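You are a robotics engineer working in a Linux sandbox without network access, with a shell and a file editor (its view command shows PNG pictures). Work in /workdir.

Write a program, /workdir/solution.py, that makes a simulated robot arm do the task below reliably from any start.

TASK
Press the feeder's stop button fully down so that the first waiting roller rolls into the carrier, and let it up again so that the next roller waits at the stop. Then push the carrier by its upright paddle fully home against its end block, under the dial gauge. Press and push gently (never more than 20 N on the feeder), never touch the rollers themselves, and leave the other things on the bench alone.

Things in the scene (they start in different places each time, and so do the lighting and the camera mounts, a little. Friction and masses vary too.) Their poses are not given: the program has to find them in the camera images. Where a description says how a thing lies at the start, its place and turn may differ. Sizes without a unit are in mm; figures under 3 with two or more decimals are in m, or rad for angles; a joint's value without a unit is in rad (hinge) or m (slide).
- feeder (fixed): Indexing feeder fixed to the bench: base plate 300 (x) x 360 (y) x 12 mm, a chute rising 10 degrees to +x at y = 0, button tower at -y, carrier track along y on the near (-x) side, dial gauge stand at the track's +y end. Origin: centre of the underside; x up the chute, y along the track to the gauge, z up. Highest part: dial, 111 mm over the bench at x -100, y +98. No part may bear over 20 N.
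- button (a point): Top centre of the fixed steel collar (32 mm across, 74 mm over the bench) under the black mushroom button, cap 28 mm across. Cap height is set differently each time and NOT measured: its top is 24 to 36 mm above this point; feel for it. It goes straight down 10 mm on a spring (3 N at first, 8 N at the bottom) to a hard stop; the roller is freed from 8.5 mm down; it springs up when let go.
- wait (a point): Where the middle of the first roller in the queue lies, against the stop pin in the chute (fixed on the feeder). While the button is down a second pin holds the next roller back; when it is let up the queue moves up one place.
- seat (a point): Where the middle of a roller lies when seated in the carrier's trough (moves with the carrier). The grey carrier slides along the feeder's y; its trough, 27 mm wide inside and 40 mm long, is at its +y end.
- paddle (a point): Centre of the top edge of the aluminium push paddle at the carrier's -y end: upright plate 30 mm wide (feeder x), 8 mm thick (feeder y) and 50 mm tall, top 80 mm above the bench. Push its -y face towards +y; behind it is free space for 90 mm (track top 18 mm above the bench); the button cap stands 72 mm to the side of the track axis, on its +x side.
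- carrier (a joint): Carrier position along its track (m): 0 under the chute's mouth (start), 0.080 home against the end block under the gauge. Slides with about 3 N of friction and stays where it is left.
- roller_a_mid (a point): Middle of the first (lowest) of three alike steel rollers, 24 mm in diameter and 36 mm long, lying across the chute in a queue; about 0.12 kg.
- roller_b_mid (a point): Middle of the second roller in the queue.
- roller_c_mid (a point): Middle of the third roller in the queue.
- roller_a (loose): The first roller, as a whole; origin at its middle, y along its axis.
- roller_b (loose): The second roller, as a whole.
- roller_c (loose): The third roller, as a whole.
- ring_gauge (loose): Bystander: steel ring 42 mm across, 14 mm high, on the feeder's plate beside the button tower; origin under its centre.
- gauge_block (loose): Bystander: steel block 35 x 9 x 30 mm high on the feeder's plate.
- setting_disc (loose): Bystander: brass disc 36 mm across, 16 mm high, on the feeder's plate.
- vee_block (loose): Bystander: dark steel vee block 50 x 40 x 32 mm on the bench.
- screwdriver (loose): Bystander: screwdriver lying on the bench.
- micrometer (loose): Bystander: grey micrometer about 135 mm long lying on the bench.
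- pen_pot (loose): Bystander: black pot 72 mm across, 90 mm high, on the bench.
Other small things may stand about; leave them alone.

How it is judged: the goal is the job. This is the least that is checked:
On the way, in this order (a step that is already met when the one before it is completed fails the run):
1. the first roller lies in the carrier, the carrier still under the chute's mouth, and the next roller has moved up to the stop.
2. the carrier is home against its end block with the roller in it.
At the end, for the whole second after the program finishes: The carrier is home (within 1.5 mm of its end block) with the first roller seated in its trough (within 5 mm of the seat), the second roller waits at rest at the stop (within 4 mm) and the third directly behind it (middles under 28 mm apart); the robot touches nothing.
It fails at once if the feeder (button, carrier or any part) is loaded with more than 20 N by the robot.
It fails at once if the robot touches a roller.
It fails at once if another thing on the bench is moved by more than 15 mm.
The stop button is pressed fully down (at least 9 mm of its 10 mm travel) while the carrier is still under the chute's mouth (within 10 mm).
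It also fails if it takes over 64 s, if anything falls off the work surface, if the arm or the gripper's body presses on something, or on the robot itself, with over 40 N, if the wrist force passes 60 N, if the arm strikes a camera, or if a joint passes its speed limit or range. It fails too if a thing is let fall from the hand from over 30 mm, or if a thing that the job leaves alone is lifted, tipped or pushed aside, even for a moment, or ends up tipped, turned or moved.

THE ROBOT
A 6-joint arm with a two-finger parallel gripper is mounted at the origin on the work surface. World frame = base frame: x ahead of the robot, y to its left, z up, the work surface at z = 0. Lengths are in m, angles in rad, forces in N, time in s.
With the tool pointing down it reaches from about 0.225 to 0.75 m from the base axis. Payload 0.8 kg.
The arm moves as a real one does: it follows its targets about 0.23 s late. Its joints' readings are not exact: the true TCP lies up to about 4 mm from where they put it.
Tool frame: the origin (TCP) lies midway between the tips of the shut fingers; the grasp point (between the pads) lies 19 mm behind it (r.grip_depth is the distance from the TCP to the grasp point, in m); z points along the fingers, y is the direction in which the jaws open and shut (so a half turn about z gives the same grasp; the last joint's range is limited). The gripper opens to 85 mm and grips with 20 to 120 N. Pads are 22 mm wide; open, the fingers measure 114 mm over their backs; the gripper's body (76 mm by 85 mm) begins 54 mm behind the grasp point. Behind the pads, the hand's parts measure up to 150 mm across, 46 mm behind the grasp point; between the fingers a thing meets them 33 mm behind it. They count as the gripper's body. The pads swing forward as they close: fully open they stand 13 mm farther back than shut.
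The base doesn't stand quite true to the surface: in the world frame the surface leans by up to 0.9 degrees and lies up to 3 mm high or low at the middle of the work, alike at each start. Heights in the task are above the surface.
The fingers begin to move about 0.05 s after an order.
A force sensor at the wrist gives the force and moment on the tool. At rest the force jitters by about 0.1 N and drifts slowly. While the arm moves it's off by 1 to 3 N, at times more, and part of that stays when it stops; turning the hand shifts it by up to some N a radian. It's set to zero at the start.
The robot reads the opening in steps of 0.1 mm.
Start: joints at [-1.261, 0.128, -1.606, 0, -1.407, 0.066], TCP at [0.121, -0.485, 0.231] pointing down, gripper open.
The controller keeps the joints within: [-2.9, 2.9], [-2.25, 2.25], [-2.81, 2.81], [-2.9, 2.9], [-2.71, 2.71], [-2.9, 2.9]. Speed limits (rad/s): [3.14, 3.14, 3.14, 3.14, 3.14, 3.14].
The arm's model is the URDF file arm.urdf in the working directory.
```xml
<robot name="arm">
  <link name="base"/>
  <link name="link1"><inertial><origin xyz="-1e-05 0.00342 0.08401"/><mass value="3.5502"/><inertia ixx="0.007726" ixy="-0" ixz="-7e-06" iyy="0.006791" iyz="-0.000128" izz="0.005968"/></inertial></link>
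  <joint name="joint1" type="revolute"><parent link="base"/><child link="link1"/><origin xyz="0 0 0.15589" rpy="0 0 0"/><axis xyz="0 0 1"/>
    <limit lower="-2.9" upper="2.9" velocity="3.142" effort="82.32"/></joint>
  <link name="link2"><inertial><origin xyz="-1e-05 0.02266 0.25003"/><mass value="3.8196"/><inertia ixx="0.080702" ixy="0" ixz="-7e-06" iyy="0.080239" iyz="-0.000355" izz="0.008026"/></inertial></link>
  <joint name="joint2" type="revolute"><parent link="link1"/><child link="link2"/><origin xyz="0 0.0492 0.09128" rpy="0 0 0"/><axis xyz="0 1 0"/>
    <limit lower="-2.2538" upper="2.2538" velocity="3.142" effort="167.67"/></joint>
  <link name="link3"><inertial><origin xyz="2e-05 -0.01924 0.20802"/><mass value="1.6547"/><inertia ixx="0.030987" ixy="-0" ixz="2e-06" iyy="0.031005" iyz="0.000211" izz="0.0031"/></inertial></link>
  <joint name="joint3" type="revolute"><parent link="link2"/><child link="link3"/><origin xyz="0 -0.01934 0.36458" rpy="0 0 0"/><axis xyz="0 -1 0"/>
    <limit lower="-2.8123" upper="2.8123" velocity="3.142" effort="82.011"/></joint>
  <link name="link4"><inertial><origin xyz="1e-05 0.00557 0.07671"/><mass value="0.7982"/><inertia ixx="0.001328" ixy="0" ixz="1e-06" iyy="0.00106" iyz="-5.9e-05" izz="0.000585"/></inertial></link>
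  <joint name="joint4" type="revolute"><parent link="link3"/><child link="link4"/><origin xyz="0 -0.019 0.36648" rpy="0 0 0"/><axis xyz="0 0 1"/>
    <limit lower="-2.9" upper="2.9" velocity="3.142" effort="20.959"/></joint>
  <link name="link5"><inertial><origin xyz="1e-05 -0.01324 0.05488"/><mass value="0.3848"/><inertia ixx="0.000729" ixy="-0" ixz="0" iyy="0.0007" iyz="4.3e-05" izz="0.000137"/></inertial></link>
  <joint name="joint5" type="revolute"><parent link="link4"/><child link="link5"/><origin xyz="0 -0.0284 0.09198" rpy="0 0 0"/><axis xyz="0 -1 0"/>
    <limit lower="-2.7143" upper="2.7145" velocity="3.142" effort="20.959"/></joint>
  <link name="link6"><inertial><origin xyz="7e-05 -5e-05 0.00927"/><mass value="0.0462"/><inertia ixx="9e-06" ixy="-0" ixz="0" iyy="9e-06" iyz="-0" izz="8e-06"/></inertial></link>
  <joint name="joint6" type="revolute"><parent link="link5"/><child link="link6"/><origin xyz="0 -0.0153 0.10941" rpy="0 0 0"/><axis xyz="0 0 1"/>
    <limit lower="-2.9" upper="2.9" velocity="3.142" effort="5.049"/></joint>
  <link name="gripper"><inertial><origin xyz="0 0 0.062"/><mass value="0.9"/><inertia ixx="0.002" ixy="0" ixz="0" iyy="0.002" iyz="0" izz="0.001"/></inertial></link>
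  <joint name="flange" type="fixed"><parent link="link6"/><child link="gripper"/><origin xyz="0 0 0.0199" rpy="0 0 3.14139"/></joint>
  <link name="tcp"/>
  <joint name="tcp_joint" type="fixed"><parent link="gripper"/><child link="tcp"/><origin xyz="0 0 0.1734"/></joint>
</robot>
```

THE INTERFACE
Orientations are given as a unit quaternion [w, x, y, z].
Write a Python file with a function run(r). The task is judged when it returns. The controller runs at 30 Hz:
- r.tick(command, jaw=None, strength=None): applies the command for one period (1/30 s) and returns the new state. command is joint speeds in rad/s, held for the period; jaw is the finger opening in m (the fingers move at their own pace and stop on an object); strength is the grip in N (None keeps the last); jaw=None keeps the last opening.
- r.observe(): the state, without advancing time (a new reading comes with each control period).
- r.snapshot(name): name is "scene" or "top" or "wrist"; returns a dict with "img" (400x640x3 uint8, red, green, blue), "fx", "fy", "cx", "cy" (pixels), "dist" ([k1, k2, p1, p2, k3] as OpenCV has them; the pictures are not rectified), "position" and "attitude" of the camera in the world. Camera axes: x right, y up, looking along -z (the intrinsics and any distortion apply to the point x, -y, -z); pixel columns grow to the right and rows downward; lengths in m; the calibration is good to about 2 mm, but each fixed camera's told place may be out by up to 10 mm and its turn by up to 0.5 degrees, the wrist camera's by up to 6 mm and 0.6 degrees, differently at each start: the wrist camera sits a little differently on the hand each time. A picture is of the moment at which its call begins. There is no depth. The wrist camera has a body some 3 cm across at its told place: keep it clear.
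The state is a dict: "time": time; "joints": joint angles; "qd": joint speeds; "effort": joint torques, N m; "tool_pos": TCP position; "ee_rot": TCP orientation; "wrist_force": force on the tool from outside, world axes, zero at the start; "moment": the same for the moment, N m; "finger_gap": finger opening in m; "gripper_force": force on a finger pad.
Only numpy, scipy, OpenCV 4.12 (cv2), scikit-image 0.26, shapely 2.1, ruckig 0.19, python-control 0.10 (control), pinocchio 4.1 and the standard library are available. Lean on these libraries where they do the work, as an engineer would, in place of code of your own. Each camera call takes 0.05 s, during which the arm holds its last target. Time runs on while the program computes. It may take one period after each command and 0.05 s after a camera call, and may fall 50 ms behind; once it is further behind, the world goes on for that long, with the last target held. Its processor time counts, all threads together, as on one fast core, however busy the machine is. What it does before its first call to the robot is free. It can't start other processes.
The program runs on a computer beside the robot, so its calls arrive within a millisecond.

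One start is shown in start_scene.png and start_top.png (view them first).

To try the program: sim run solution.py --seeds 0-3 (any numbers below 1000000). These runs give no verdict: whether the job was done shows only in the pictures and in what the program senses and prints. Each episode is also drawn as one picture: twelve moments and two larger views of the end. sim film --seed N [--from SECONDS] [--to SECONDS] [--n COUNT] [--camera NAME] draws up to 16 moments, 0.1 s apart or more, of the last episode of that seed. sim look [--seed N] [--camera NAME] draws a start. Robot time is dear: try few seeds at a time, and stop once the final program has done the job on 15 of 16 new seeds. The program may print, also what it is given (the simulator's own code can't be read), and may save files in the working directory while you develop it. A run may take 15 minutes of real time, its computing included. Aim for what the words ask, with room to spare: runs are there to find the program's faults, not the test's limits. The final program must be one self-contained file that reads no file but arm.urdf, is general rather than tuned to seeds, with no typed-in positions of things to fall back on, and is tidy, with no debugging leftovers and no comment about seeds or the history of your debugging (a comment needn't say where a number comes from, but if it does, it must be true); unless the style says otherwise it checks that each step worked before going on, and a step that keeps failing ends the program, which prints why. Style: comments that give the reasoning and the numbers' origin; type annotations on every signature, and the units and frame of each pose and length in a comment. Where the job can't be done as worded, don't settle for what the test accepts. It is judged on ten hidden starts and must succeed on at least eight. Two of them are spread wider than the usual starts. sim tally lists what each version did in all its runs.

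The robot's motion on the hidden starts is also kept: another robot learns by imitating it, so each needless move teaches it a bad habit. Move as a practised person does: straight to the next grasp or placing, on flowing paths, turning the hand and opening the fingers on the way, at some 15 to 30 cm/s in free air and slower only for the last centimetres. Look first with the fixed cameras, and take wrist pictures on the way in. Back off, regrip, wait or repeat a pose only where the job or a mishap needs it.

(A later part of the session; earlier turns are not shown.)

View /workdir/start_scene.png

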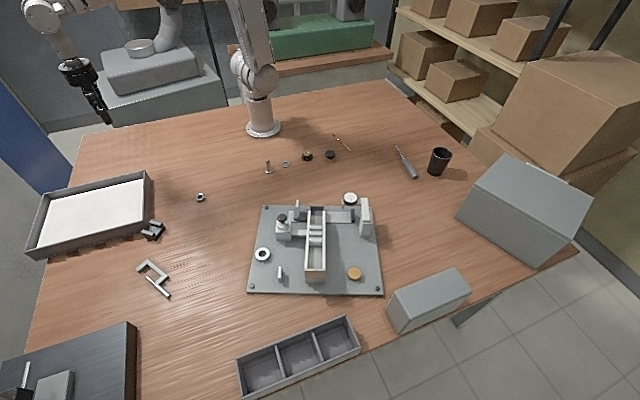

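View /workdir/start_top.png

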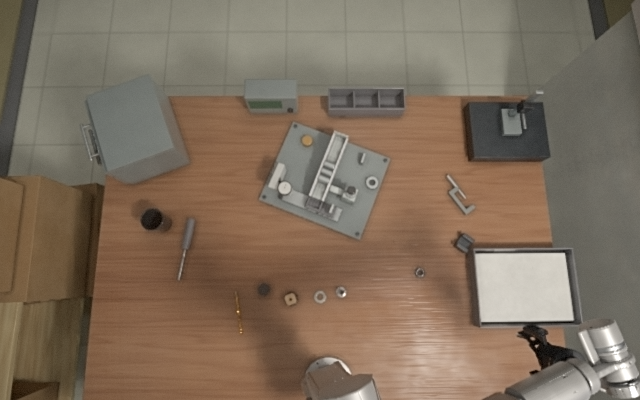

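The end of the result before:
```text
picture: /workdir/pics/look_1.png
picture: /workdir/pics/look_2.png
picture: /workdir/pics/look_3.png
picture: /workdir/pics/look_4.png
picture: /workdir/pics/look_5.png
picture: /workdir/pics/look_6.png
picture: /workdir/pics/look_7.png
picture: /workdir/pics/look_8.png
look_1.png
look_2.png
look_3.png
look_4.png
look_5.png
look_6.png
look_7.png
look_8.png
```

```bash
cd /workdir; python -c "
import cv2
im=[cv2.imread(f'pics/look_{i}.png') for i in range(1,9)];print([i.shape for i in im])
im=[cv2.resize(i,(640,400)) for i in im]
cv2.imwrite('/tmp/z.png',cv2.vconcat([cv2.hconcat(im[:3]),cv2.hconcat(im[3:6]),cv2.hconcat(im[6:]+[im[0]*0])]))"
```

View /tmp/z.png

```text
[(400, 640, 3), (400, 640, 3), (400, 640, 3), (400, 640, 3), (400, 640, 3), (400, 640, 3), (400, 640, 3), (400, 640, 3)]
```

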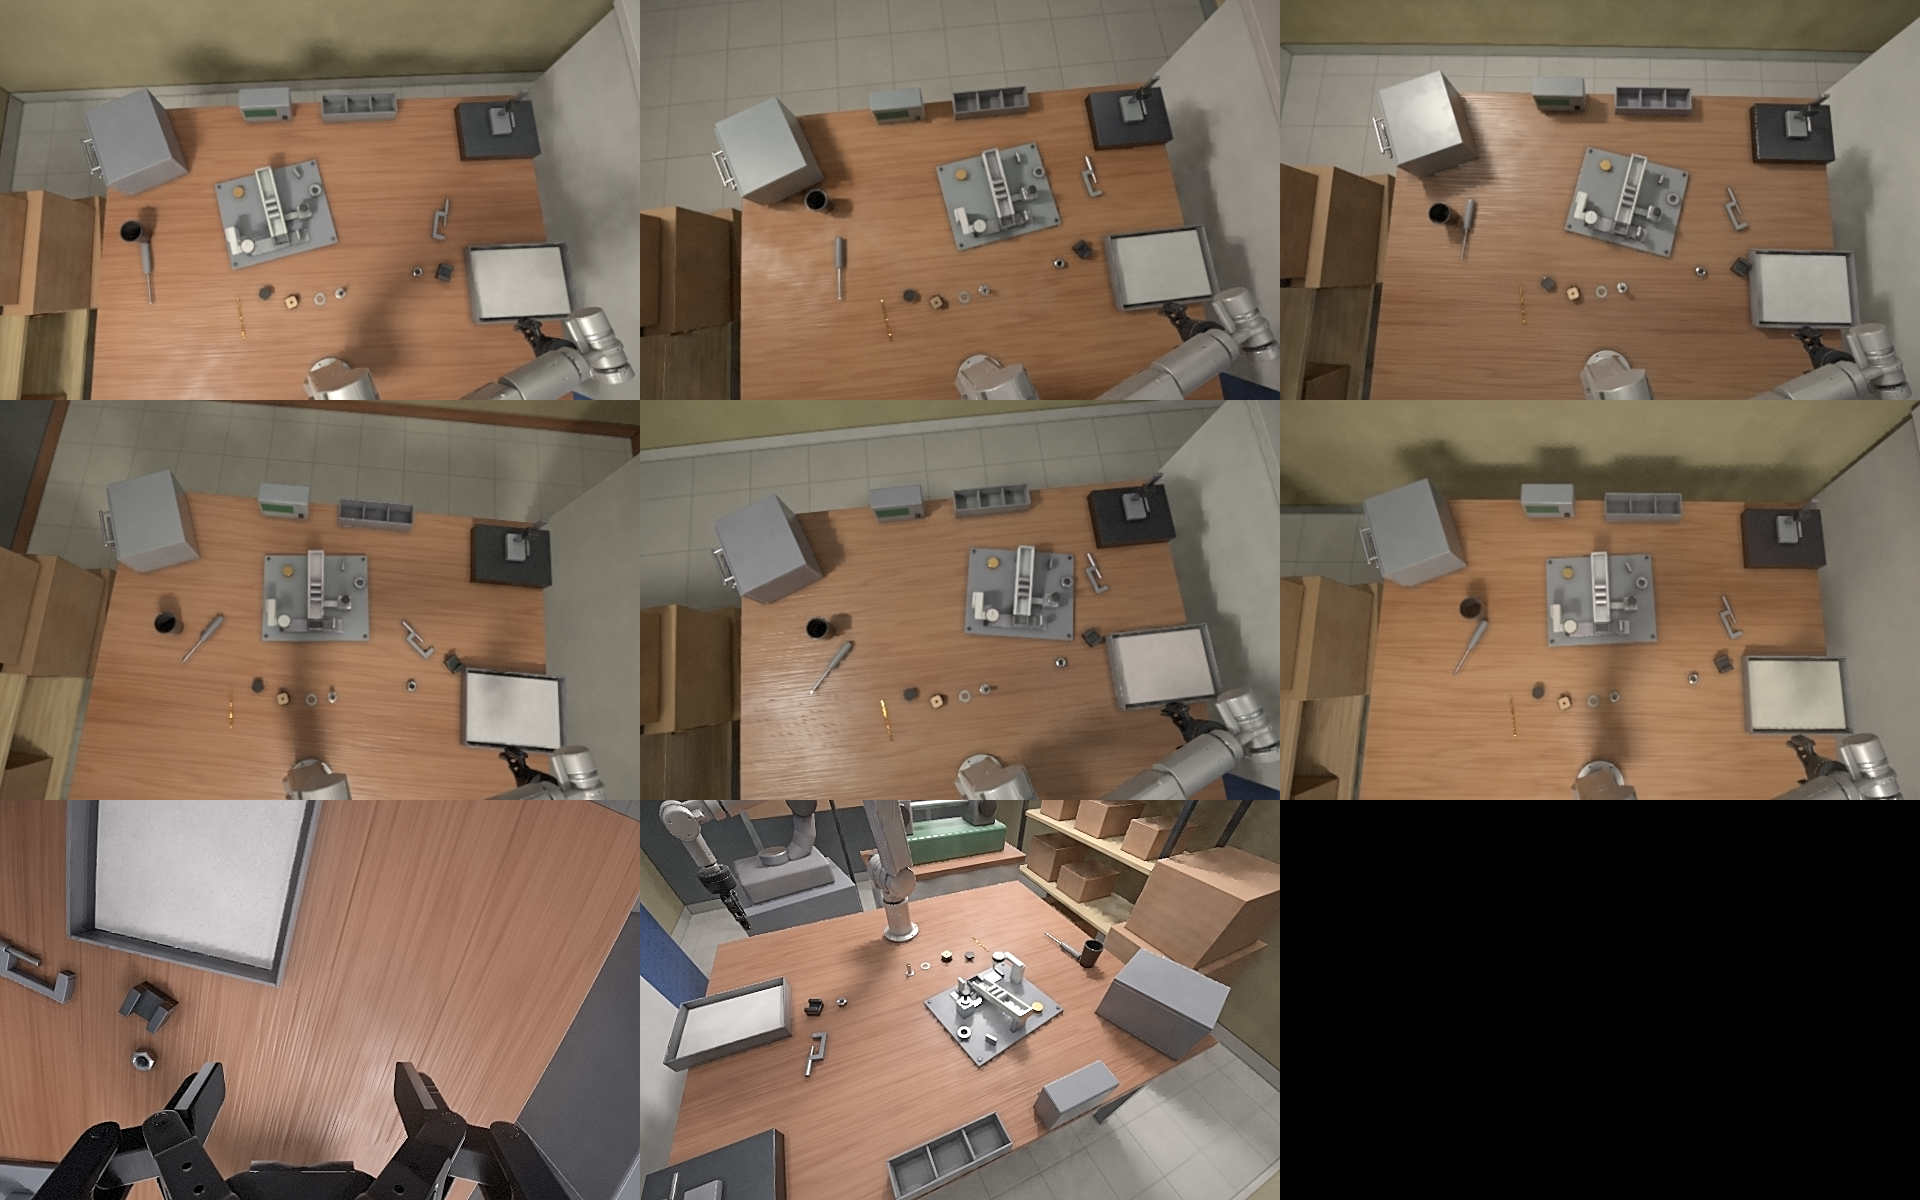

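```bash
cd /workdir; mkdir -p dev data; cat > dev/grab.py <<'E'
import pickle, numpy as np, os, time
def run(r):
    d={n:r.snapshot(n) for n in ("top","scene","wrist")}
    d['state']=r.observe()
    for n in ("top","scene","wrist"):
        print(n,{k:np.round(v,4).tolist() for k,v in d[n].items() if k!='img'})
    print(d['state'], r.grip_depth, [a for a in dir(r) if not a.startswith('_')], os.getcwd())
    pickle.dump(d,open('/workdir/data/start_%d.pkl'%time.time_ns(),'wb'))
E
time sim run dev/grab.py --seeds 0-5; ls data
```

```text
seed 0: ran (1.45 s)
  peaks (forces smoothed over 0.04 s; joint_speed as a share of its limit): {'wrist_N': 0.02, 'joint_speed': 0.0}
  printed:
    top {'fx': 364.0473, 'fy': 364.0473, 'cx': 315.7768, 'cy': 202.9916, 'dist': [-0.0187, 0.0, 0.0, 0.0, 0.0], 'position': [0.3107, 0.0271, 1.1932], 'attitude': [-0.6929, -0.0738, 0.0778, 0.713]}
    scene {'fx': 276.0109, 'fy': 276.0109, 'cx': 319.0932, 'cy': 204.2148, 'dist': [-0.0313, 0.0, 0.0, 0.0, 0.0], 'position': [1.038, -0.1635, 0.743], 'attitude': [0.7772, 0.2744, 0.1857, 0.5349]}
    wrist {'fx': 299.658, 'fy': 299.658, 'cx': 319.7124, 'cy': 197.5857, 'dist': [-0.0461, 0.0, 0.0, 0.0, 0.0], 'position': [0.1394, -0.5662, 0.3733], 'attitude': [-0.12, 0.0202, -0.1641, 0.9789]}
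    {'time': 0.15, 'joints': array([-1.26129417e+00,  1.28210346e-01, -1.60730423e+00,  1.46241404e-04,
           -1.40698699e+00,  6.59066575e-02]), 'qd': array([ 9.23550698e-04, -1.73017468e-03, -2.69749816e-03,  8.42114938e-04,
            8.42879558e-04,  4.04554936e-05]), 'effort': array([-1.18650260e-01, -1.79294778e+01,  1.26548499e+01, -5.20444169e-01,
           -3.15037724e-02, -2.61589628e-03]), 'tool_pos': array([ 0.12062578, -0.4848921 ,  0.23086576]), 'ee_rot': array([-3.15403867e-04,  7.87833787e-01, -6.15887743e-01, -3.35044644e-04]), 'wrist_force': array([-0.01214987,  0.09161873, -0.08636191]), 'moment': array([ 0.01858732, -0.007359  , -0.00673896]), 'gripper_force': 0.0, 'finger_gap': 0.085412} 0.0187 ['MotionError', 'grip_depth', 'observe', 'snapshot', 'tick'] /workdir
seed 1: ran (1.45 s)
  peaks (forces smoothed over 0.04 s; joint_speed as a share of its limit): {'wrist_N': 0.02, 'joint_speed': 0.0}
  printed:
    top {'fx': 364.0473, 'fy': 364.0473, 'cx': 315.7768, 'cy': 202.9916, 'dist': [-0.0187, 0.0, 0.0, 0.0, 0.0], 'position': [0.2881, 0.0393, 1.2108], 'attitude': [-0.6881, -0.0797, 0.0778, 0.717]}
    scene {'fx': 276.0109, 'fy': 276.0109, 'cx': 319.0932, 'cy': 204.2148, 'dist': [-0.0313, 0.0, 0.0, 0.0, 0.0], 'position': [1.0431, -0.1839, 0.7009], 'attitude': [0.7837, 0.2934, 0.1869, 0.5146]}
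    wrist {'fx': 299.658, 'fy': 299.658, 'cx': 319.7124, 'cy': 197.5857, 'dist': [-0.0461, 0.0, 0.0, 0.0, 0.0], 'position': [0.1394, -0.5662, 0.3733], 'attitude': [-0.12, 0.0202, -0.1641, 0.9789]}
    {'time': 0.15, 'joints': array([-1.26129233e+00,  1.28211102e-01, -1.60730889e+00,  1.47137280e-04,
           -1.40699275e+00,  6.58993086e-02]), 'qd': array([-0.00123021, -0.00214086, -0.00083064, -0.00196342, -0.00189596,
            0.00230045]), 'effort': array([-1.29584592e-01, -1.79351416e+01,  1.26610460e+01, -5.20129856e-01,
           -2.93000517e-02,  4.89375688e-03]), 'tool_pos': array([ 0.12062586, -0.48488844,  0.23086324]), 'ee_rot': array([-3.18915092e-04,  7.87836569e-01, -6.15884181e-01, -3.39413941e-04]), 'wrist_force': array([ 0.07132036,  0.00116817, -0.00981291]), 'moment': array([-0.00423914,  0.00635616, -0.00677921]), 'gripper_force': 0.0, 'finger_gap': 0.085412} 0.0187 ['MotionError', 'grip_depth', 'observe', 'snapshot', 'tick'] /workdir
seed 2: ran (1.45 s)
  peaks (forces smoothed over 0.04 s; joint_speed as a share of its limit): {'wrist_N': 0.02, 'joint_speed': 0.0}
  printed:
    top {'fx': 364.0473, 'fy': 364.0473, 'cx': 315.7768, 'cy': 202.9916, 'dist': [-0.0187, 0.0, 0.0, 0.0, 0.0], 'position': [0.3029, 0.0544, 1.2207], 'attitude': [-0.6638, -0.0721, 0.0842, 0.7397]}
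    scene {'fx': 276.0109, 'fy': 276.0109, 'cx': 319.0932, 'cy': 204.2148, 'dist': [-0.0313, 0.0, 0.0, 0.0, 0.0], 'position': [1.0563, -0.1542, 0.7249], 'attitude': [0.7737, 0.2696, 0.1954, 0.539]}
    wrist {'fx': 299.658, 'fy': 299.658, 'cx': 319.7124, 'cy': 197.5857, 'dist': [-0.0461, 0.0, 0.0, 0.0, 0.0], 'position': [0.1394, -0.5662, 0.3733], 'attitude': [-0.12, 0.0202, -0.1641, 0.9789]}
    {'time': 0.15, 'joints': array([-1.26129006e+00,  1.28216226e-01, -1.60730764e+00,  1.43455869e-04,
           -1.40698707e+00,  6.59024206e-02]), 'qd': array([-0.00159678, -0.00114739,  0.0012805 ,  0.00022401,  0.00200742,
            0.00021967]), 'effort': array([-1.28770467e-01, -1.79392015e+01,  1.26571710e+01, -5.24246289e-01,
           -3.21599510e-02, -5.45746372e-03]), 'tool_pos': array([ 0.12062656, -0.48489053,  0.23086141]), 'ee_rot': array([-3.16902727e-04,  7.87836494e-01, -6.15884277e-01, -3.39687282e-04]), 'wrist_force': array([-0.07659424,  0.00806748,  0.00593148]), 'moment': array([ 0.003532  ,  0.0032869 , -0.01058904]), 'gripper_force': 0.0, 'finger_gap': 0.085412} 0.0187 ['MotionError', 'grip_depth', 'observe', 'snapshot', 'tick'] /workdir
seed 3: ran (1.45 s)
  peaks (forces smoothed over 0.04 s; joint_speed as a share of its limit): {'wrist_N': 0.02, 'joint_speed': 0.0}
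  printed:
    top {'fx': 364.0473, 'fy': 364.0473, 'cx': 315.7768, 'cy': 202.9916, 'dist': [-0.0187, 0.0, 0.0, 0.0, 0.0], 'position': [0.3155, 0.0378, 1.221], 'attitude': [0.7122, 0.0666, -0.0662, -0.6957]}
    scene {'fx': 276.0109, 'fy': 276.0109, 'cx': 319.0932, 'cy': 204.2148, 'dist': [-0.0313, 0.0, 0.0, 0.0, 0.0], 'position': [1.0568, -0.1687, 0.7266], 'attitude': [0.7774, 0.2728, 0.1913, 0.5335]}
    wrist {'fx': 299.658, 'fy': 299.658, 'cx': 319.7124, 'cy': 197.5857, 'dist': [-0.0461, 0.0, 0.0, 0.0, 0.0], 'position': [0.1394, -0.5662, 0.3733], 'attitude': [-0.12, 0.0202, -0.1641, 0.9789]}
    {'time': 0.15, 'joints': array([-1.26129148e+00,  1.28216102e-01, -1.60730655e+00,  1.44194927e-04,
           -1.40698395e+00,  6.58955194e-02]), 'qd': array([-0.00146123,  0.00078922,  0.00070007,  0.00047069,  0.00292449,
           -0.00084822]), 'effort': array([-1.28868194e-01, -1.79366039e+01,  1.26581935e+01, -5.26385373e-01,
           -2.97888184e-02,  1.76328043e-03]), 'tool_pos': array([ 0.12062649, -0.48489192,  0.23086193]), 'ee_rot': array([-3.15989767e-04,  7.87838146e-01, -6.15882166e-01, -3.37695388e-04]), 'wrist_force': array([ 0.0093246 , -0.05079394, -0.1173241 ]), 'moment': array([-0.00495331, -0.02090543,  0.00559536]), 'gripper_force': 0.0, 'finger_gap': 0.085412} 0.0187 ['MotionError', 'grip_depth', 'observe', 'snapshot', 'tick'] /workdir
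seed 4: ran (1.45 s)
  peaks (forces smoothed over 0.04 s; joint_speed as a share of its limit): {'wrist_N': 0.02, 'joint_speed': 0.0}
  printed:
    top {'fx': 364.0473, 'fy': 364.0473, 'cx': 315.7768, 'cy': 202.9916, 'dist': [-0.0187, 0.0, 0.0, 0.0, 0.0], 'position': [0.2899, 0.0256, 1.2125], 'attitude': [0.7328, 0.0792, -0.0789, -0.6712]}
    scene {'fx': 276.0109, 'fy': 276.0109, 'cx': 319.0932, 'cy': 204.2148, 'dist': [-0.0313, 0.0, 0.0, 0.0, 0.0], 'position': [1.0539, -0.1448, 0.7295], 'attitude': [0.7718, 0.2849, 0.2019, 0.5314]}
    wrist {'fx': 299.658, 'fy': 299.658, 'cx': 319.7124, 'cy': 197.5857, 'dist': [-0.0461, 0.0, 0.0, 0.0, 0.0], 'position': [0.1394, -0.5662, 0.3733], 'attitude': [-0.12, 0.0202, -0.1641, 0.9789]}
    {'time': 0.15, 'joints': array([-1.26128715e+00,  1.28210672e-01, -1.60730738e+00,  1.45001562e-04,
           -1.40698513e+00,  6.58998012e-02]), 'qd': array([ 0.00295065, -0.00024714,  0.00302439, -0.00104084,  0.00144808,
            0.00157529]), 'effort': array([-1.23233888e-01, -1.79338814e+01,  1.26616892e+01, -5.18954971e-01,
           -2.96906835e-02,  1.95131503e-03]), 'tool_pos': array([ 0.12062864, -0.48489077,  0.23086422]), 'ee_rot': array([-3.15353452e-04,  7.87838122e-01, -6.15882198e-01, -3.36057354e-04]), 'wrist_force': array([ 0.10141065, -0.04521852,  0.12206454]), 'moment': array([ 0.00727974, -0.00071746,  0.00657124]), 'gripper_force': 0.0, 'finger_gap': 0.085412} 0.0187 ['MotionError', 'grip_depth', 'observe', 'snapshot', 'tick'] /workdir
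seed 5: ran (1.45 s)
  peaks (forces smoothed over 0.04 s; joint_speed as a share of its limit): {'wrist_N': 0.02, 'joint_speed': 0.0}
  printed:
    top {'fx': 364.0473, 'fy': 364.0473, 'cx': 315.7768, 'cy': 202.9916, 'dist': [-0.0187, 0.0, 0.0, 0.0, 0.0], 'position': [0.3002, 0.0498, 1.2014], 'attitude': [-0.6624, -0.0704, 0.0797, 0.7416]}
    scene {'fx': 276.0109, 'fy': 276.0109, 'cx': 319.0932, 'cy': 204.2148, 'dist': [-0.0313, 0.0, 0.0, 0.0, 0.0], 'position': [1.0465, -0.1732, 0.7273], 'attitude': [0.7772, 0.2791, 0.1849, 0.5328]}
    wrist {'fx': 299.658, 'fy': 299.658, 'cx': 319.7124, 'cy': 197.5857, 'dist': [-0.0461, 0.0, 0.0, 0.0, 0.0], 'position': [0.1394, -0.5662, 0.3733], 'attitude': [-0.12, 0.0202, -0.1641, 0.9789]}
    {'time': 0.15, 'joints': array([-1.26128972e+00,  1.28208936e-01, -1.60730894e+00,  1.42519591e-04,
           -1.40698328e+00,  6.58934450e-02]), 'qd': array([ 1.12106879e-03, -1.35824433e-03, -4.88076746e-04,  2.89304899e-03,
            3.26000802e-03, -6.56348619e-05]), 'effort': array([-1.25733736e-01, -1.79366343e+01,  1.26589526e+01, -5.23968613e-01,
           -3.28967220e-02,  6.40229488e-04]), 'tool_pos': array([ 0.1206267 , -0.48489132,  0.23086449]), 'ee_rot': array([-3.13772159e-04,  7.87839414e-01, -6.15880546e-01, -3.35906681e-04]), 'wrist_force': array([-0.14033783, -0.16310922,  0.06728307]), 'moment': array([-0.01113894, -0.00897104, -0.00662739]), 'gripper_force': 0.0, 'finger_gap': 0.085412} 0.0187 ['MotionError', 'grip_depth', 'observe', 'snapshot', 'tick'] /workdir
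6 run
start_1799225358111617116.pkl
start_1799225358121453173.pkl
start_1799225358200998230.pkl
start_1799225359416785960.pkl
start_1799225362257693882.pkl
start_1799225362449521319.pkl

real	0m9.306s
user	0m0.036s
sys	0m0.008s
```

```bash
cd /workdir; cat > dev/v0.py <<'E'
import numpy as np, cv2
from scipy.spatial.transform import Rotation as Rot
def camR(s): return Rot.from_quat(s['attitude'],scalar_first=True).as_matrix()@np.diag([1,-1,-1.])
def proj(s,P):
    p=(np.asarray(P,float)-s['position'])@camR(s)
    x=p[...,:2]/p[...,2:]; r2=(x**2).sum(-1,keepdims=True)
    return x*(1+s['dist'][0]*r2)*[s['fx'],s['fy']]+[s['cx'],s['cy']]
def ray(s,uv):
    K=np.array([[s['fx'],0,s['cx']],[0,s['fy'],s['cy']],[0,0,1]])
    x=cv2.undistortPoints(np.array(uv,float).reshape(-1,1,2),K,np.array(s['dist'])).reshape(-1,2)
    return np.c_[x,np.ones(len(x))]@camR(s).T
def onplane(s,uv,z):
    d=ray(s,uv); p=np.array(s['position']); return p+d*((z-p[2])/d[:,2:])
def ortho(s,x0,x1,y0,y1,z,res,pose=(0,0,0)):
    X,Y=np.meshgrid(np.arange(x0,x1,res),np.arange(y0,y1,res),indexing='ij')
    c,sn=np.cos(pose[2]),np.sin(pose[2])
    uv=proj(s,np.stack([pose[0]+c*X-sn*Y,pose[1]+sn*X+c*Y,X*0+z],-1)).astype('f4')
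    return cv2.remap(s['img'],uv[...,0],uv[...,1],cv2.INTER_CUBIC)
def coarse(s):
    res=.005;o=ortho(s,.1,.95,-.55,.55,.012,res).astype('f4')
    sat=(o[...,0]-o[...,2])/(o.sum(-1)+15)*3
    g=np.clip((0.32-sat)/.15,0,1).astype('f4')
    best=[]
    a=np.arange(-55,56)*res;X,Y=np.meshgrid(a,a,indexing='ij')
    for yaw in np.radians(np.arange(-90,90,3)):
        u=np.abs(np.cos(yaw)*X+np.sin(yaw)*Y)-.15;v=np.abs(-np.sin(yaw)*X+np.cos(yaw)*Y)-.18
        d=np.maximum(u,v);i=d<0;e=(d>0)&(d<.025)
        k=(i/i.sum()-e/e.sum()).astype('f4')
        sc=cv2.filter2D(g,-1,k);_,m,_,l=cv2.minMaxLoc(sc)
        best.append((m,.1+l[1]*res,-.55+l[0]*res,yaw))
    return max(best),sat
if __name__=='__main__':
    import glob,pickle,time
    out=[]
    for f in sorted(glob.glob('data/start_*')):
        d=pickle.load(open(f,'rb'));t=time.time();b,sat=coarse(d['top']);print(np.round(b,3),time.time()-t)
        out.append(cv2.vconcat([ortho(d[n],-.2,.2,-.22,.22,.012,.0014,b[1:])[::-1,::-1,::-1] for n in('top','scene')]+[cv2.resize(cv2.cvtColor(np.clip(sat*400,0,255).astype('u1'),8),(315,240))]))
    cv2.imwrite('/tmp/z.png',cv2.hconcat(out))
E
python dev/v0.py
```

View /tmp/z.png

```text
[ 0.926  0.59  -0.125  0.157] 0.19526386260986328
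[ 0.899  0.56  -0.065 -0.262] 0.19787955284118652
[0.938 0.535 0.175 0.209] 0.1787891387939453
[ 0.906  0.62   0.025 -0.471] 0.2122783660888672
[ 0.901  0.57  -0.2   -0.209] 0.1772902011871338
[0.924 0.585 0.04  0.105] 0.1807875633239746
```

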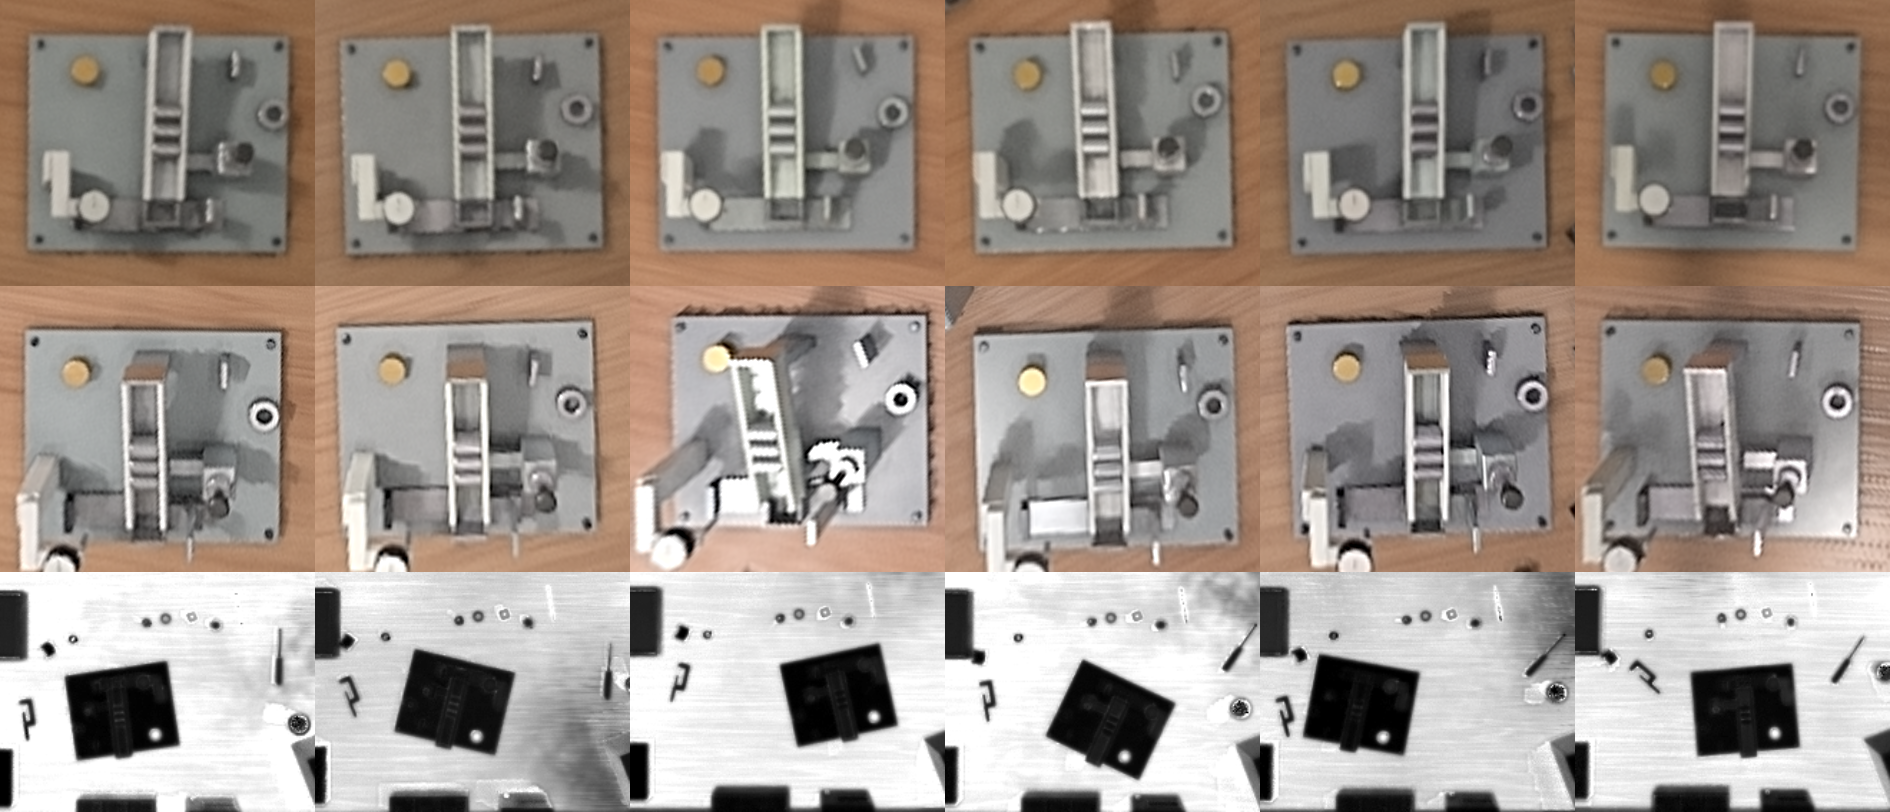

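```bash
cd /workdir; cat > dev/mk.sh <<'E'
#!/bin/bash
# dev/mk.sh body.py -> /workdir/dev/_run.py
sed '/^if __name__/,$d' dev/v0.py > dev/_run.py; cat dev/arm0.py $1 >> dev/_run.py
E
chmod +x dev/mk.sh
cat > dev/arm0.py <<'E'
import pinocchio as pin, pickle, time
DT=1/30
class Arm:
    def __init__(s,r):
        s.r=r;s.m=pin.buildModelFromUrdf('arm.urdf');s.d=s.m.createData();s.f=s.m.getFrameId('tcp')
        s.st=r.observe();s.q=np.array(s.st['joints']);s.log=[];s.pics=[];s.jaw=None
        s.p,R=s.fk(s.q);s.yaw=np.arctan2(R[1,0],R[0,0])
    def fk(s,q):
        pin.framesForwardKinematics(s.m,s.d,q);T=s.d.oMf[s.f];return T.translation.copy(),T.rotation.copy()
    def step(s,p,yaw):
        R=Rot.from_euler('xz',[np.pi,yaw]).as_matrix();q=s.q.copy()
        for _ in range(3):
            pp,RR=s.fk(q);e=np.r_[p-pp,pin.log3(R@RR.T)]
            q+=np.linalg.solve(pin.computeFrameJacobian(s.m,s.d,q,s.f,pin.LOCAL_WORLD_ALIGNED),e)
        s.st=s.r.tick((q-s.q)/DT,jaw=s.jaw);s.q=q;s.p=np.array(p);s.yaw=yaw
        s.log.append(dict(s.st,qt=q,pt=s.p))
    def move(s,p,yaw,v=.25):
        p0,y0=s.p.copy(),s.yaw;n=int(max(np.linalg.norm(p-p0)/v*1.5,abs(yaw-y0)*1.2,.4)/DT)
        for i in range(1,n+1):
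            u=i/n;u=u*u*(3-2*u);s.step(p0+(p-p0)*u,y0+(yaw-y0)*u)
    def hold(s,t):
        for _ in range(int(t/DT)):s.step(s.p,s.yaw)
    def snap(s,n='wrist'):
        st=s.r.observe();d=s.r.snapshot(n);d['state']=st;d['name']=n;s.pics.append(d);return d
E
cat > dev/survey.py <<'E'
def run(r):
    a=Arm(r);top=a.snap('top');a.snap('scene');b,_=coarse(top);print(b)
    R=Rot.from_euler('z',b[3]).as_matrix();o=np.array([b[1],b[2],0])
    a.snap();a.jaw=0
    for p,dy in [((-.08,-.2,.22),0),((-.05,-.09,.22),0),((-.05,-.09,.15),0),((-.13,-.1,.14),0),((-.13,.03,.15),0),((-.05,.12,.18),0),((.02,0,.16),0),((-.06,0,.16),-1.2),((-.08,-.04,.16),1.2)]:
        a.move(o+R@p,b[3]+dy);a.hold(.6);a.snap()
    pickle.dump(dict(log=a.log,pics=a.pics,b=b),open('/workdir/data/survey.pkl','wb'))
E
dev/mk.sh dev/survey.py; sim run dev/_run.py --seeds 4
python -c "
import pickle,cv2
d=pickle.load(open('data/survey.pkl','rb'));im=[p['img'][...,::-1] for p in d['pics'][3:]]
cv2.imwrite('/tmp/z.png',cv2.vconcat([cv2.hconcat(im[i:i+3]) for i in (0,3,6)]))"
```

View /tmp/z.png

```text
seed 4: ran (18.63 s, 0.1 s of it while the program computed)
  peaks (forces smoothed over 0.04 s; joint_speed as a share of its limit): {'wrist_N': 1.03, 'joint_speed': 0.39}
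  printed:
    (0.9237436652183533, 0.585, 0.039999999999999925, np.float64(0.10471975511965978))
seed 4 drawn, picture: /workdir/pics/film_7_4.png
1 run
```

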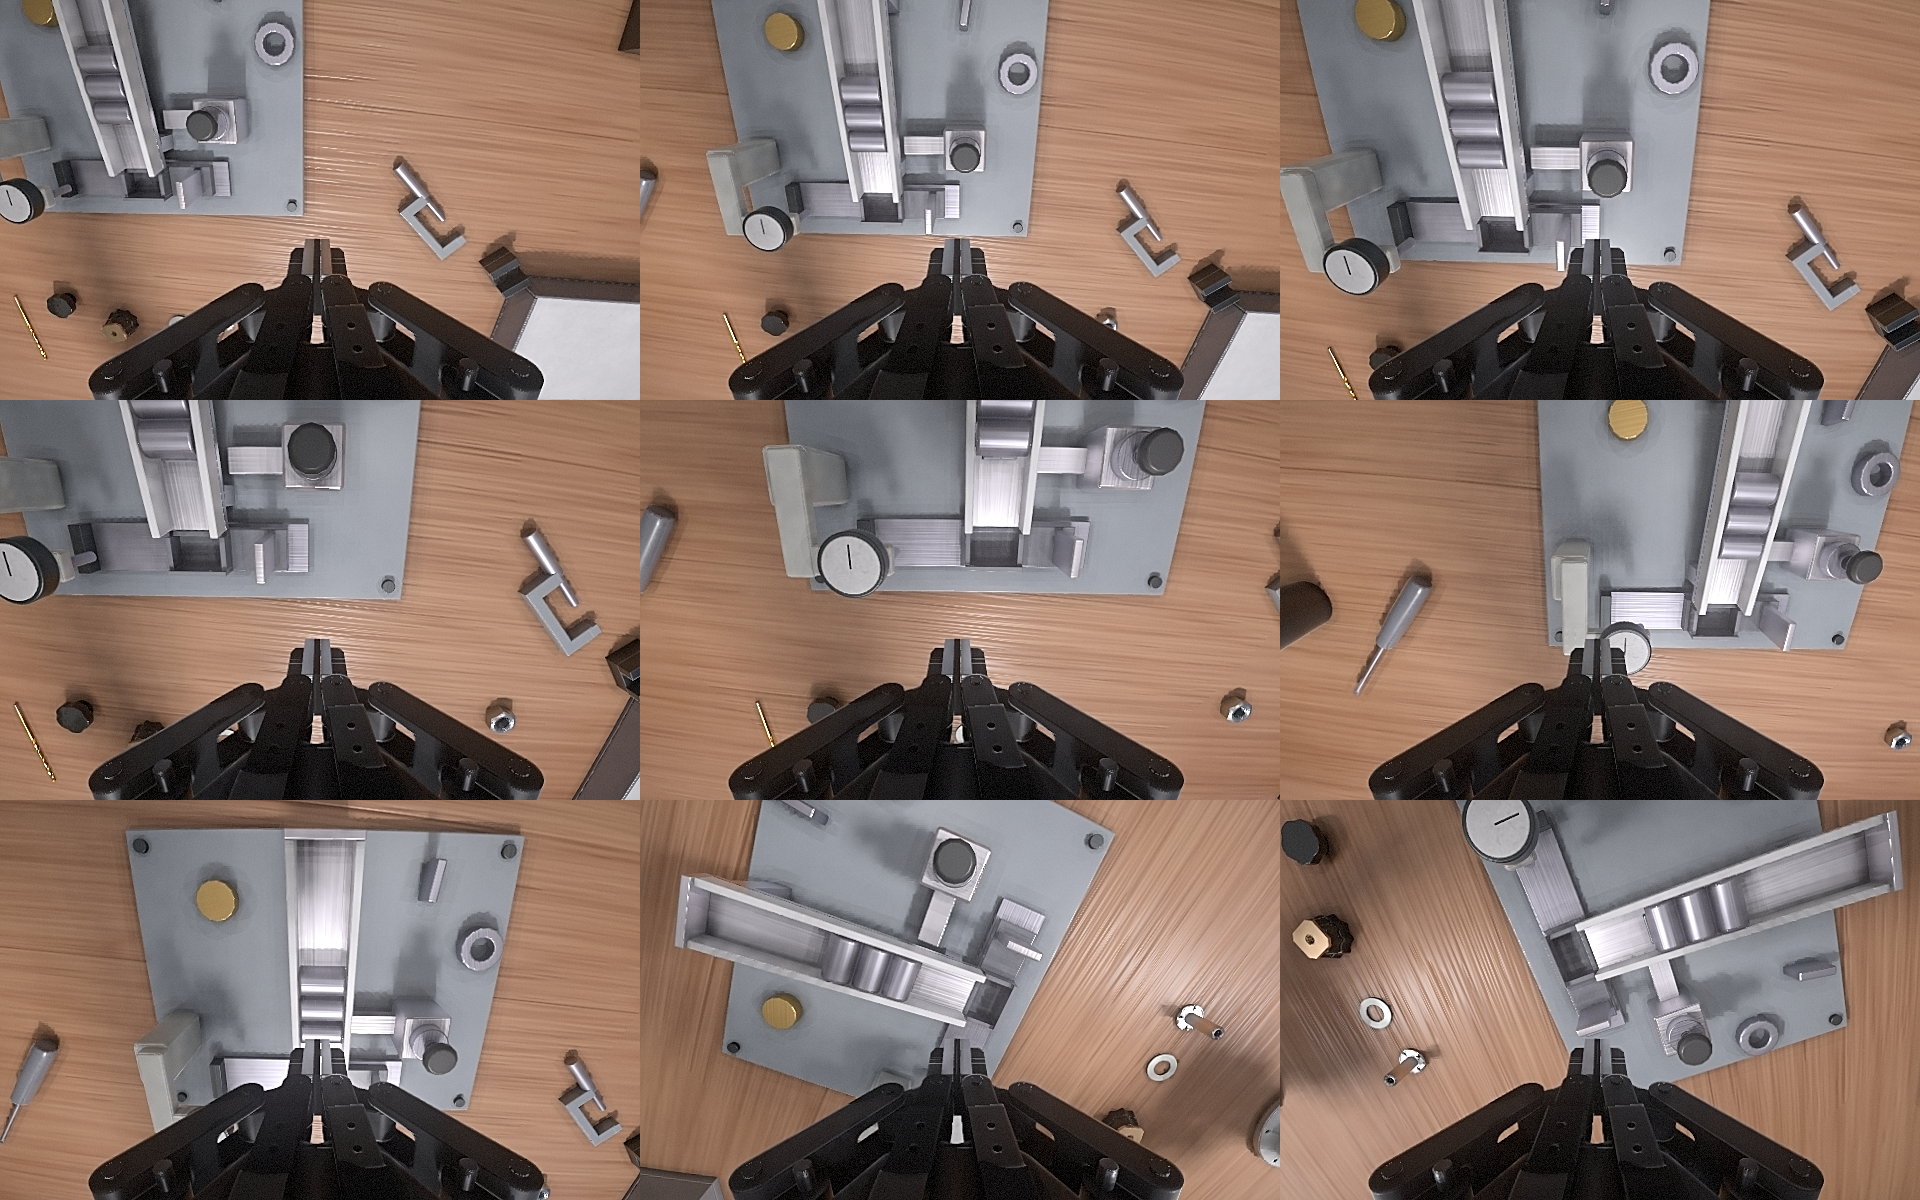

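```bash
cd /workdir; cat > dev/fit0.py <<'E'
import sys;sys.path.insert(0,'dev')
from v0 import *
import pickle
from scipy.optimize import least_squares
from scipy.ndimage import map_coordinates,gaussian_filter1d
d=pickle.load(open('data/survey.pkl','rb'));pics=d['pics'][3:];b=d['b']
def cam(s,x):
    # camera in feeder frame
    R=camR(s);p=np.array(s['position'])+R@x[6:9];R=R@Rot.from_rotvec(x[9:12]).as_matrix()
    F=Rot.from_euler('xyz',x[3:6]).as_matrix()
    o=dict(s);o['position']=F.T@(p-x[:3]);o['attitude']=Rot.from_matrix(F.T@R@np.diag([1,-1,-1])).as_quat(scalar_first=True);return o
def meas(s,x,w):
    c=cam(s,x);im=s['img'].astype('f4');sat=(im[...,0]-im[...,2])/(im.sum(-1)+15)*3
    P=[];N=[]
    for ax,sg in [(0,1),(0,-1),(1,1),(1,-1)]:
        h=[.15,.18];z=0 if sg*c['position'][ax]>h[ax] else .012
        for t in np.arange(-h[1-ax]+.01,h[1-ax],.01):
            p=np.zeros(3);p[ax]=sg*h[ax];p[1-ax]=t;p[2]=z;n=np.zeros(3);n[1-ax]=1;o=np.zeros(3);o[ax]=sg
            u=proj(c,p);tt=proj(c,p+n*1e-3)-u;nn=np.array([-tt[1],tt[0]]);nn/=np.linalg.norm(nn);nn*=np.sign(nn@(proj(c,p+o*1e-3)-u))
            k=np.arange(-w,w+.1,.25);l=u+k[:,None]*nn
            if l.min()<2 or l[:,0].max()>637 or l[:,1].max()>397:continue
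            if map_coordinates(im.sum(-1),l.T[::-1],order=1).min()<110:continue
            g=gaussian_filter1d(map_coordinates(sat,l.T[::-1],order=1),4,order=1)*4;i=g.argmax()
            if g[i]>.05:P.append(np.r_[p,l[i],nn])
    return np.array(P)
x0=np.r_[b[1],b[2],0,0,0,b[3],np.zeros(6)];x=x0.copy()
sig=np.r_[.1,.1,.01,.02,.02,.1,[.004]*3,[.007]*3]
for w in (20,8,4):
    M=[meas(s,x,w) for s in pics]
    def res(x):return np.concatenate([((proj(cam(s,x),m[:,:3])-m[:,3:5])*m[:,5:]).sum(1) for s,m in zip(pics,M)]+[(x-x0)/sig])
    o=least_squares(res,x,loss='soft_l1',f_scale=.5,x_scale=sig);x=o.x;print(np.round(x,4),np.median(abs(o.fun)),len(o.fun))
C=[cam(s,x) for s in pics];pickle.dump((C,x),open('data/cams.pkl','wb'))
for c in C:print(np.round(c['position'],3))
E
python dev/fit0.py
cat > dev/dyn.py <<'E'
import pickle,numpy as np,cv2
d=pickle.load(open('data/survey.pkl','rb'));L=d['log']
np.set_printoptions(precision=4,suppress=True,linewidth=170)
for l in L[:125:2]:print(round(l['time'],3),l['pt'],l['tool_pos'],l['wrist_force'].round(1),l['finger_gap'])
E
python dev/dyn.py; python -c "import matplotlib"
```

```text
[ 5.968e-01  3.780e-02 -3.400e-03 -7.600e-03 -1.220e-02  8.650e-02
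  1.300e-03  3.000e-04 -5.000e-04  3.100e-03 -2.600e-03  4.900e-03] 0.2100181154420817 572
[ 5.967e-01  3.760e-02 -3.500e-03 -8.200e-03 -1.360e-02  8.670e-02
  1.400e-03  4.000e-04 -5.000e-04  3.500e-03 -2.800e-03  5.000e-03] 0.21189934636518107 602
[ 5.967e-01  3.750e-02 -3.500e-03 -8.200e-03 -1.370e-02  8.660e-02
  1.400e-03  5.000e-04 -5.000e-04  3.700e-03 -2.800e-03  5.000e-03] 0.2403190872077213 607
[ 0.    -0.203  0.366]
[ 0.028 -0.092  0.366]
[ 0.028 -0.091  0.297]
[-0.052 -0.102  0.287]
[-0.055  0.027  0.298]
[0.024 0.118 0.328]
[0.096 0.001 0.306]
[-0.038 -0.078  0.307]
[-0.055  0.036  0.308]
0.283 [ 0.1208 -0.4848  0.2309] [ 0.1206 -0.4849  0.2309] [-0.1 -0.1  0.1] 0.085412
0.35 [ 0.1219 -0.4839  0.2308] [ 0.1206 -0.4849  0.2309] [-0.2  0.  -0. ] 0.07991000000000001
0.417 [ 0.1241 -0.4822  0.2308] [ 0.1207 -0.4849  0.2311] [-0.2  0.1  0.1] 0.070871
0.483 [ 0.1273 -0.4797  0.2307] [ 0.1212 -0.4845  0.2313] [-0.1  0.3 -0. ] 0.06143900000000001
0.55 [ 0.1315 -0.4764  0.2306] [ 0.1226 -0.4836  0.2313] [-0.6  0.  -0.6] 0.05161400000000001
0.617 [ 0.1366 -0.4724  0.2304] [ 0.1248 -0.4819  0.2312] [-0.  -0.4  0.4] 0.041396
0.683 [ 0.1426 -0.4677  0.2303] [ 0.128  -0.4794  0.2311] [-0.1  0.1  0.7] 0.030916000000000003
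0.75 [ 0.1495 -0.4623  0.2301] [ 0.1321 -0.4762  0.231 ] [-0.6  0.3 -0.1] 0.020174
0.817 [ 0.1571 -0.4564  0.2299] [ 0.1372 -0.4724  0.2309] [ 0.7 -0.3  0.9] 0.009694000000000001
0.883 [ 0.1654 -0.4498  0.2297] [ 0.1431 -0.4679  0.2307] [ 0.5  0.5 -0.4] 0.0006550000000000001
0.95 [ 0.1744 -0.4428  0.2294] [ 0.1498 -0.4627  0.2306] [ 0.7 -0.5 -1.4] 0.0
1.017 [ 0.184  -0.4353  0.2292] [ 0.1572 -0.457   0.2304] [ 0.2  0.3 -0.7] 0.0
1.083 [ 0.1942 -0.4273  0.2289] [ 0.1654 -0.4507  0.2302] [0.9 0.5 1.7] 0.0
1.15 [ 0.2049 -0.4189  0.2286] [ 0.1742 -0.4439  0.23  ] [ 0.4 -0.1  1. ] 0.0
1.217 [ 0.2162 -0.4101  0.2283] [ 0.1836 -0.4366  0.2297] [ 0.9 -1.4 -0.1] 0.0
1.283 [ 0.2278 -0.401   0.228 ] [ 0.1937 -0.4288  0.2295] [ 0.4 -0.3  0.1] 0.0
1.35 [ 0.2398 -0.3916  0.2277] [ 0.2042 -0.4206  0.2292] [ 1.7 -0.9 -0.5] 0.0
1.417 [ 0.2521 -0.382   0.2273] [ 0.2153 -0.412   0.2289] [ 2.8 -1.7 -0.3] 0.0
1.483 [ 0.2647 -0.3721  0.227 ] [ 0.2267 -0.4031  0.2286] [ 2.  -1.4 -3.3] 0.0
1.55 [ 0.2775 -0.3621  0.2267] [ 0.2386 -0.3939  0.2283] [ 1.2 -2.  -0.9] 0.0
1.617 [ 0.2905 -0.3519  0.2263] [ 0.2508 -0.3844  0.228 ] [ 0.4 -3.2 -0.3] 0.0
1.683 [ 0.3037 -0.3416  0.226 ] [ 0.2632 -0.3746  0.2277] [ 1.3 -1.6 -0.1] 0.0
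1.75 [ 0.3169 -0.3313  0.2256] [ 0.2759 -0.3647  0.2273] [ 3.1 -2.9 -0.5] 0.0
1.817 [ 0.3301 -0.3209  0.2253] [ 0.2888 -0.3547  0.2271] [ 3.  -0.8 -0.3] 0.0
1.883 [ 0.3433 -0.3106  0.2249] [ 0.3015 -0.3442  0.2268] [ 3.6 -1.4  0.4] 0.0
1.95 [ 0.3564 -0.3003  0.2245] [ 0.3143 -0.3338  0.2262] [ 1.9 -1.7  1.4] 0.0
2.017 [ 0.3694 -0.2901  0.2242] [ 0.3274 -0.3235  0.2258] [ 1.5 -1.6  0.8] 0.0
2.083 [ 0.3823 -0.2801  0.2239] [ 0.3405 -0.3132  0.2255] [ 3.3 -1.8  1.1] 0.0
2.15 [ 0.3949 -0.2702  0.2235] [ 0.3535 -0.303   0.2252] [ 2.2 -0.1  0.3] 0.0
2.217 [ 0.4072 -0.2605  0.2232] [ 0.3664 -0.2929  0.2249] [ 3.  -1.1  0.5] 0.0
2.283 [ 0.4192 -0.2512  0.2229] [ 0.3791 -0.2829  0.2245] [ 3.  -2.   0.1] 0.0
2.35 [ 0.4308 -0.242   0.2226] [ 0.3916 -0.273   0.2242] [ 5.1 -1.9 -0.7] 0.0
2.417 [ 0.442  -0.2333  0.2223] [ 0.4039 -0.2633  0.2239] [ 3.8 -2.1 -0.9] 0.0
2.483 [ 0.4527 -0.2249  0.222 ] [ 0.416  -0.254   0.2236] [ 4.2 -2.7  0.3] 0.0
2.55 [ 0.463  -0.2169  0.2217] [ 0.4277 -0.2449  0.2233] [ 3.8 -2.4 -0.3] 0.0
2.617 [ 0.4726 -0.2094  0.2214] [ 0.4391 -0.2361  0.223 ] [ 5.3 -3.1  0.8] 0.0
2.683 [ 0.4816 -0.2023  0.2212] [ 0.4498 -0.2276  0.2227] [ 4.4 -1.2  1.3] 0.0
2.75 [ 0.4899 -0.1958  0.221 ] [ 0.46   -0.2195  0.2224] [ 4.4 -1.8  0.6] 0.0
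2.817 [ 0.4975 -0.1898  0.2208] [ 0.4697 -0.2118  0.2222] [ 4.9 -2.   0.5] 0.0
2.883 [ 0.5043 -0.1845  0.2206] [ 0.4787 -0.2047  0.222 ] [ 4.2 -0.6  0.4] 0.0
2.95 [ 0.5103 -0.1798  0.2204] [ 0.4872 -0.1981  0.2217] [5.1 0.4 0.4] 0.0
3.017 [ 0.5155 -0.1758  0.2203] [ 0.4949 -0.1922  0.2215] [ 4.9 -1.1 -0.7] 0.0
3.083 [ 0.5197 -0.1725  0.2202] [ 0.5019 -0.1869  0.2212] [ 5.5 -1.2 -0.9] 0.0
3.15 [ 0.5229 -0.17    0.2201] [ 0.508  -0.1822  0.221 ] [ 5.7 -1.1  0.7] 0.0
3.217 [ 0.5251 -0.1683  0.22  ] [ 0.5132 -0.1781  0.2208] [ 6.5 -0.7  0.6] 0.0
3.283 [ 0.5262 -0.1674  0.22  ] [ 0.5175 -0.1747  0.2207] [ 6.5 -1.   0.6] 0.0
3.35 [ 0.5263 -0.1673  0.22  ] [ 0.5208 -0.1721  0.2205] [ 6.7 -0.5  0.5] 0.0
3.417 [ 0.5263 -0.1673  0.22  ] [ 0.5232 -0.1702  0.2205] [ 6.6 -1.5 -0.1] 0.0
3.483 [ 0.5263 -0.1673  0.22  ] [ 0.5246 -0.1691  0.2205] [ 6.3 -0.8 -0.1] 0.0
3.55 [ 0.5263 -0.1673  0.22  ] [ 0.5254 -0.1685  0.2205] [ 5.9 -1.3 -0.1] 0.0
3.617 [ 0.5263 -0.1673  0.22  ] [ 0.5259 -0.1681  0.2205] [ 6.1 -1.1 -0.1] 0.0
3.683 [ 0.5263 -0.1673  0.22  ] [ 0.5261 -0.1679  0.2205] [ 6.1 -1.2 -0.1] 0.0
3.75 [ 0.5263 -0.1673  0.22  ] [ 0.5263 -0.1678  0.2205] [ 6.  -1.2  0.2] 0.0
3.817 [ 0.5263 -0.1673  0.22  ] [ 0.5264 -0.1677  0.2205] [ 6.  -1.1  0. ] 0.0
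3.883 [ 0.5263 -0.1673  0.22  ] [ 0.5265 -0.1676  0.2205] [ 5.5 -1.1 -0.1] 0.0
4.0 [ 0.5265 -0.1665  0.22  ] [ 0.5266 -0.1675  0.2205] [ 5.9 -1.3 -0.1] 0.0
4.067 [ 0.5275 -0.1604  0.22  ] [ 0.5266 -0.1674  0.2205] [ 5.5 -1.4 -0.3] 0.0
4.133 [ 0.5292 -0.1497  0.22  ] [ 0.5269 -0.1665  0.2205] [ 5.8 -2.3 -0.3] 0.0
4.2 [ 0.5315 -0.1356  0.22  ] [ 0.5277 -0.1634  0.2204] [ 6.  -2.7 -0.3] 0.0
4.267 [ 0.5341 -0.1194  0.22  ] [ 0.5288 -0.1569  0.2203] [ 5.5 -2.3 -1.6] 0.0
4.333 [ 0.5369 -0.1026  0.22  ] [ 0.5302 -0.147   0.2202] [ 5.9 -1.7 -1. ] 0.0
4.4 [ 0.5395 -0.0864  0.22  ] [ 0.5324 -0.1344  0.2203] [ 5.4 -2.1  0.2] 0.0
4.467 [ 0.5418 -0.0723  0.22  ] [ 0.5348 -0.1201  0.2204] [ 5.3 -1.3 -0.6] 0.0
```

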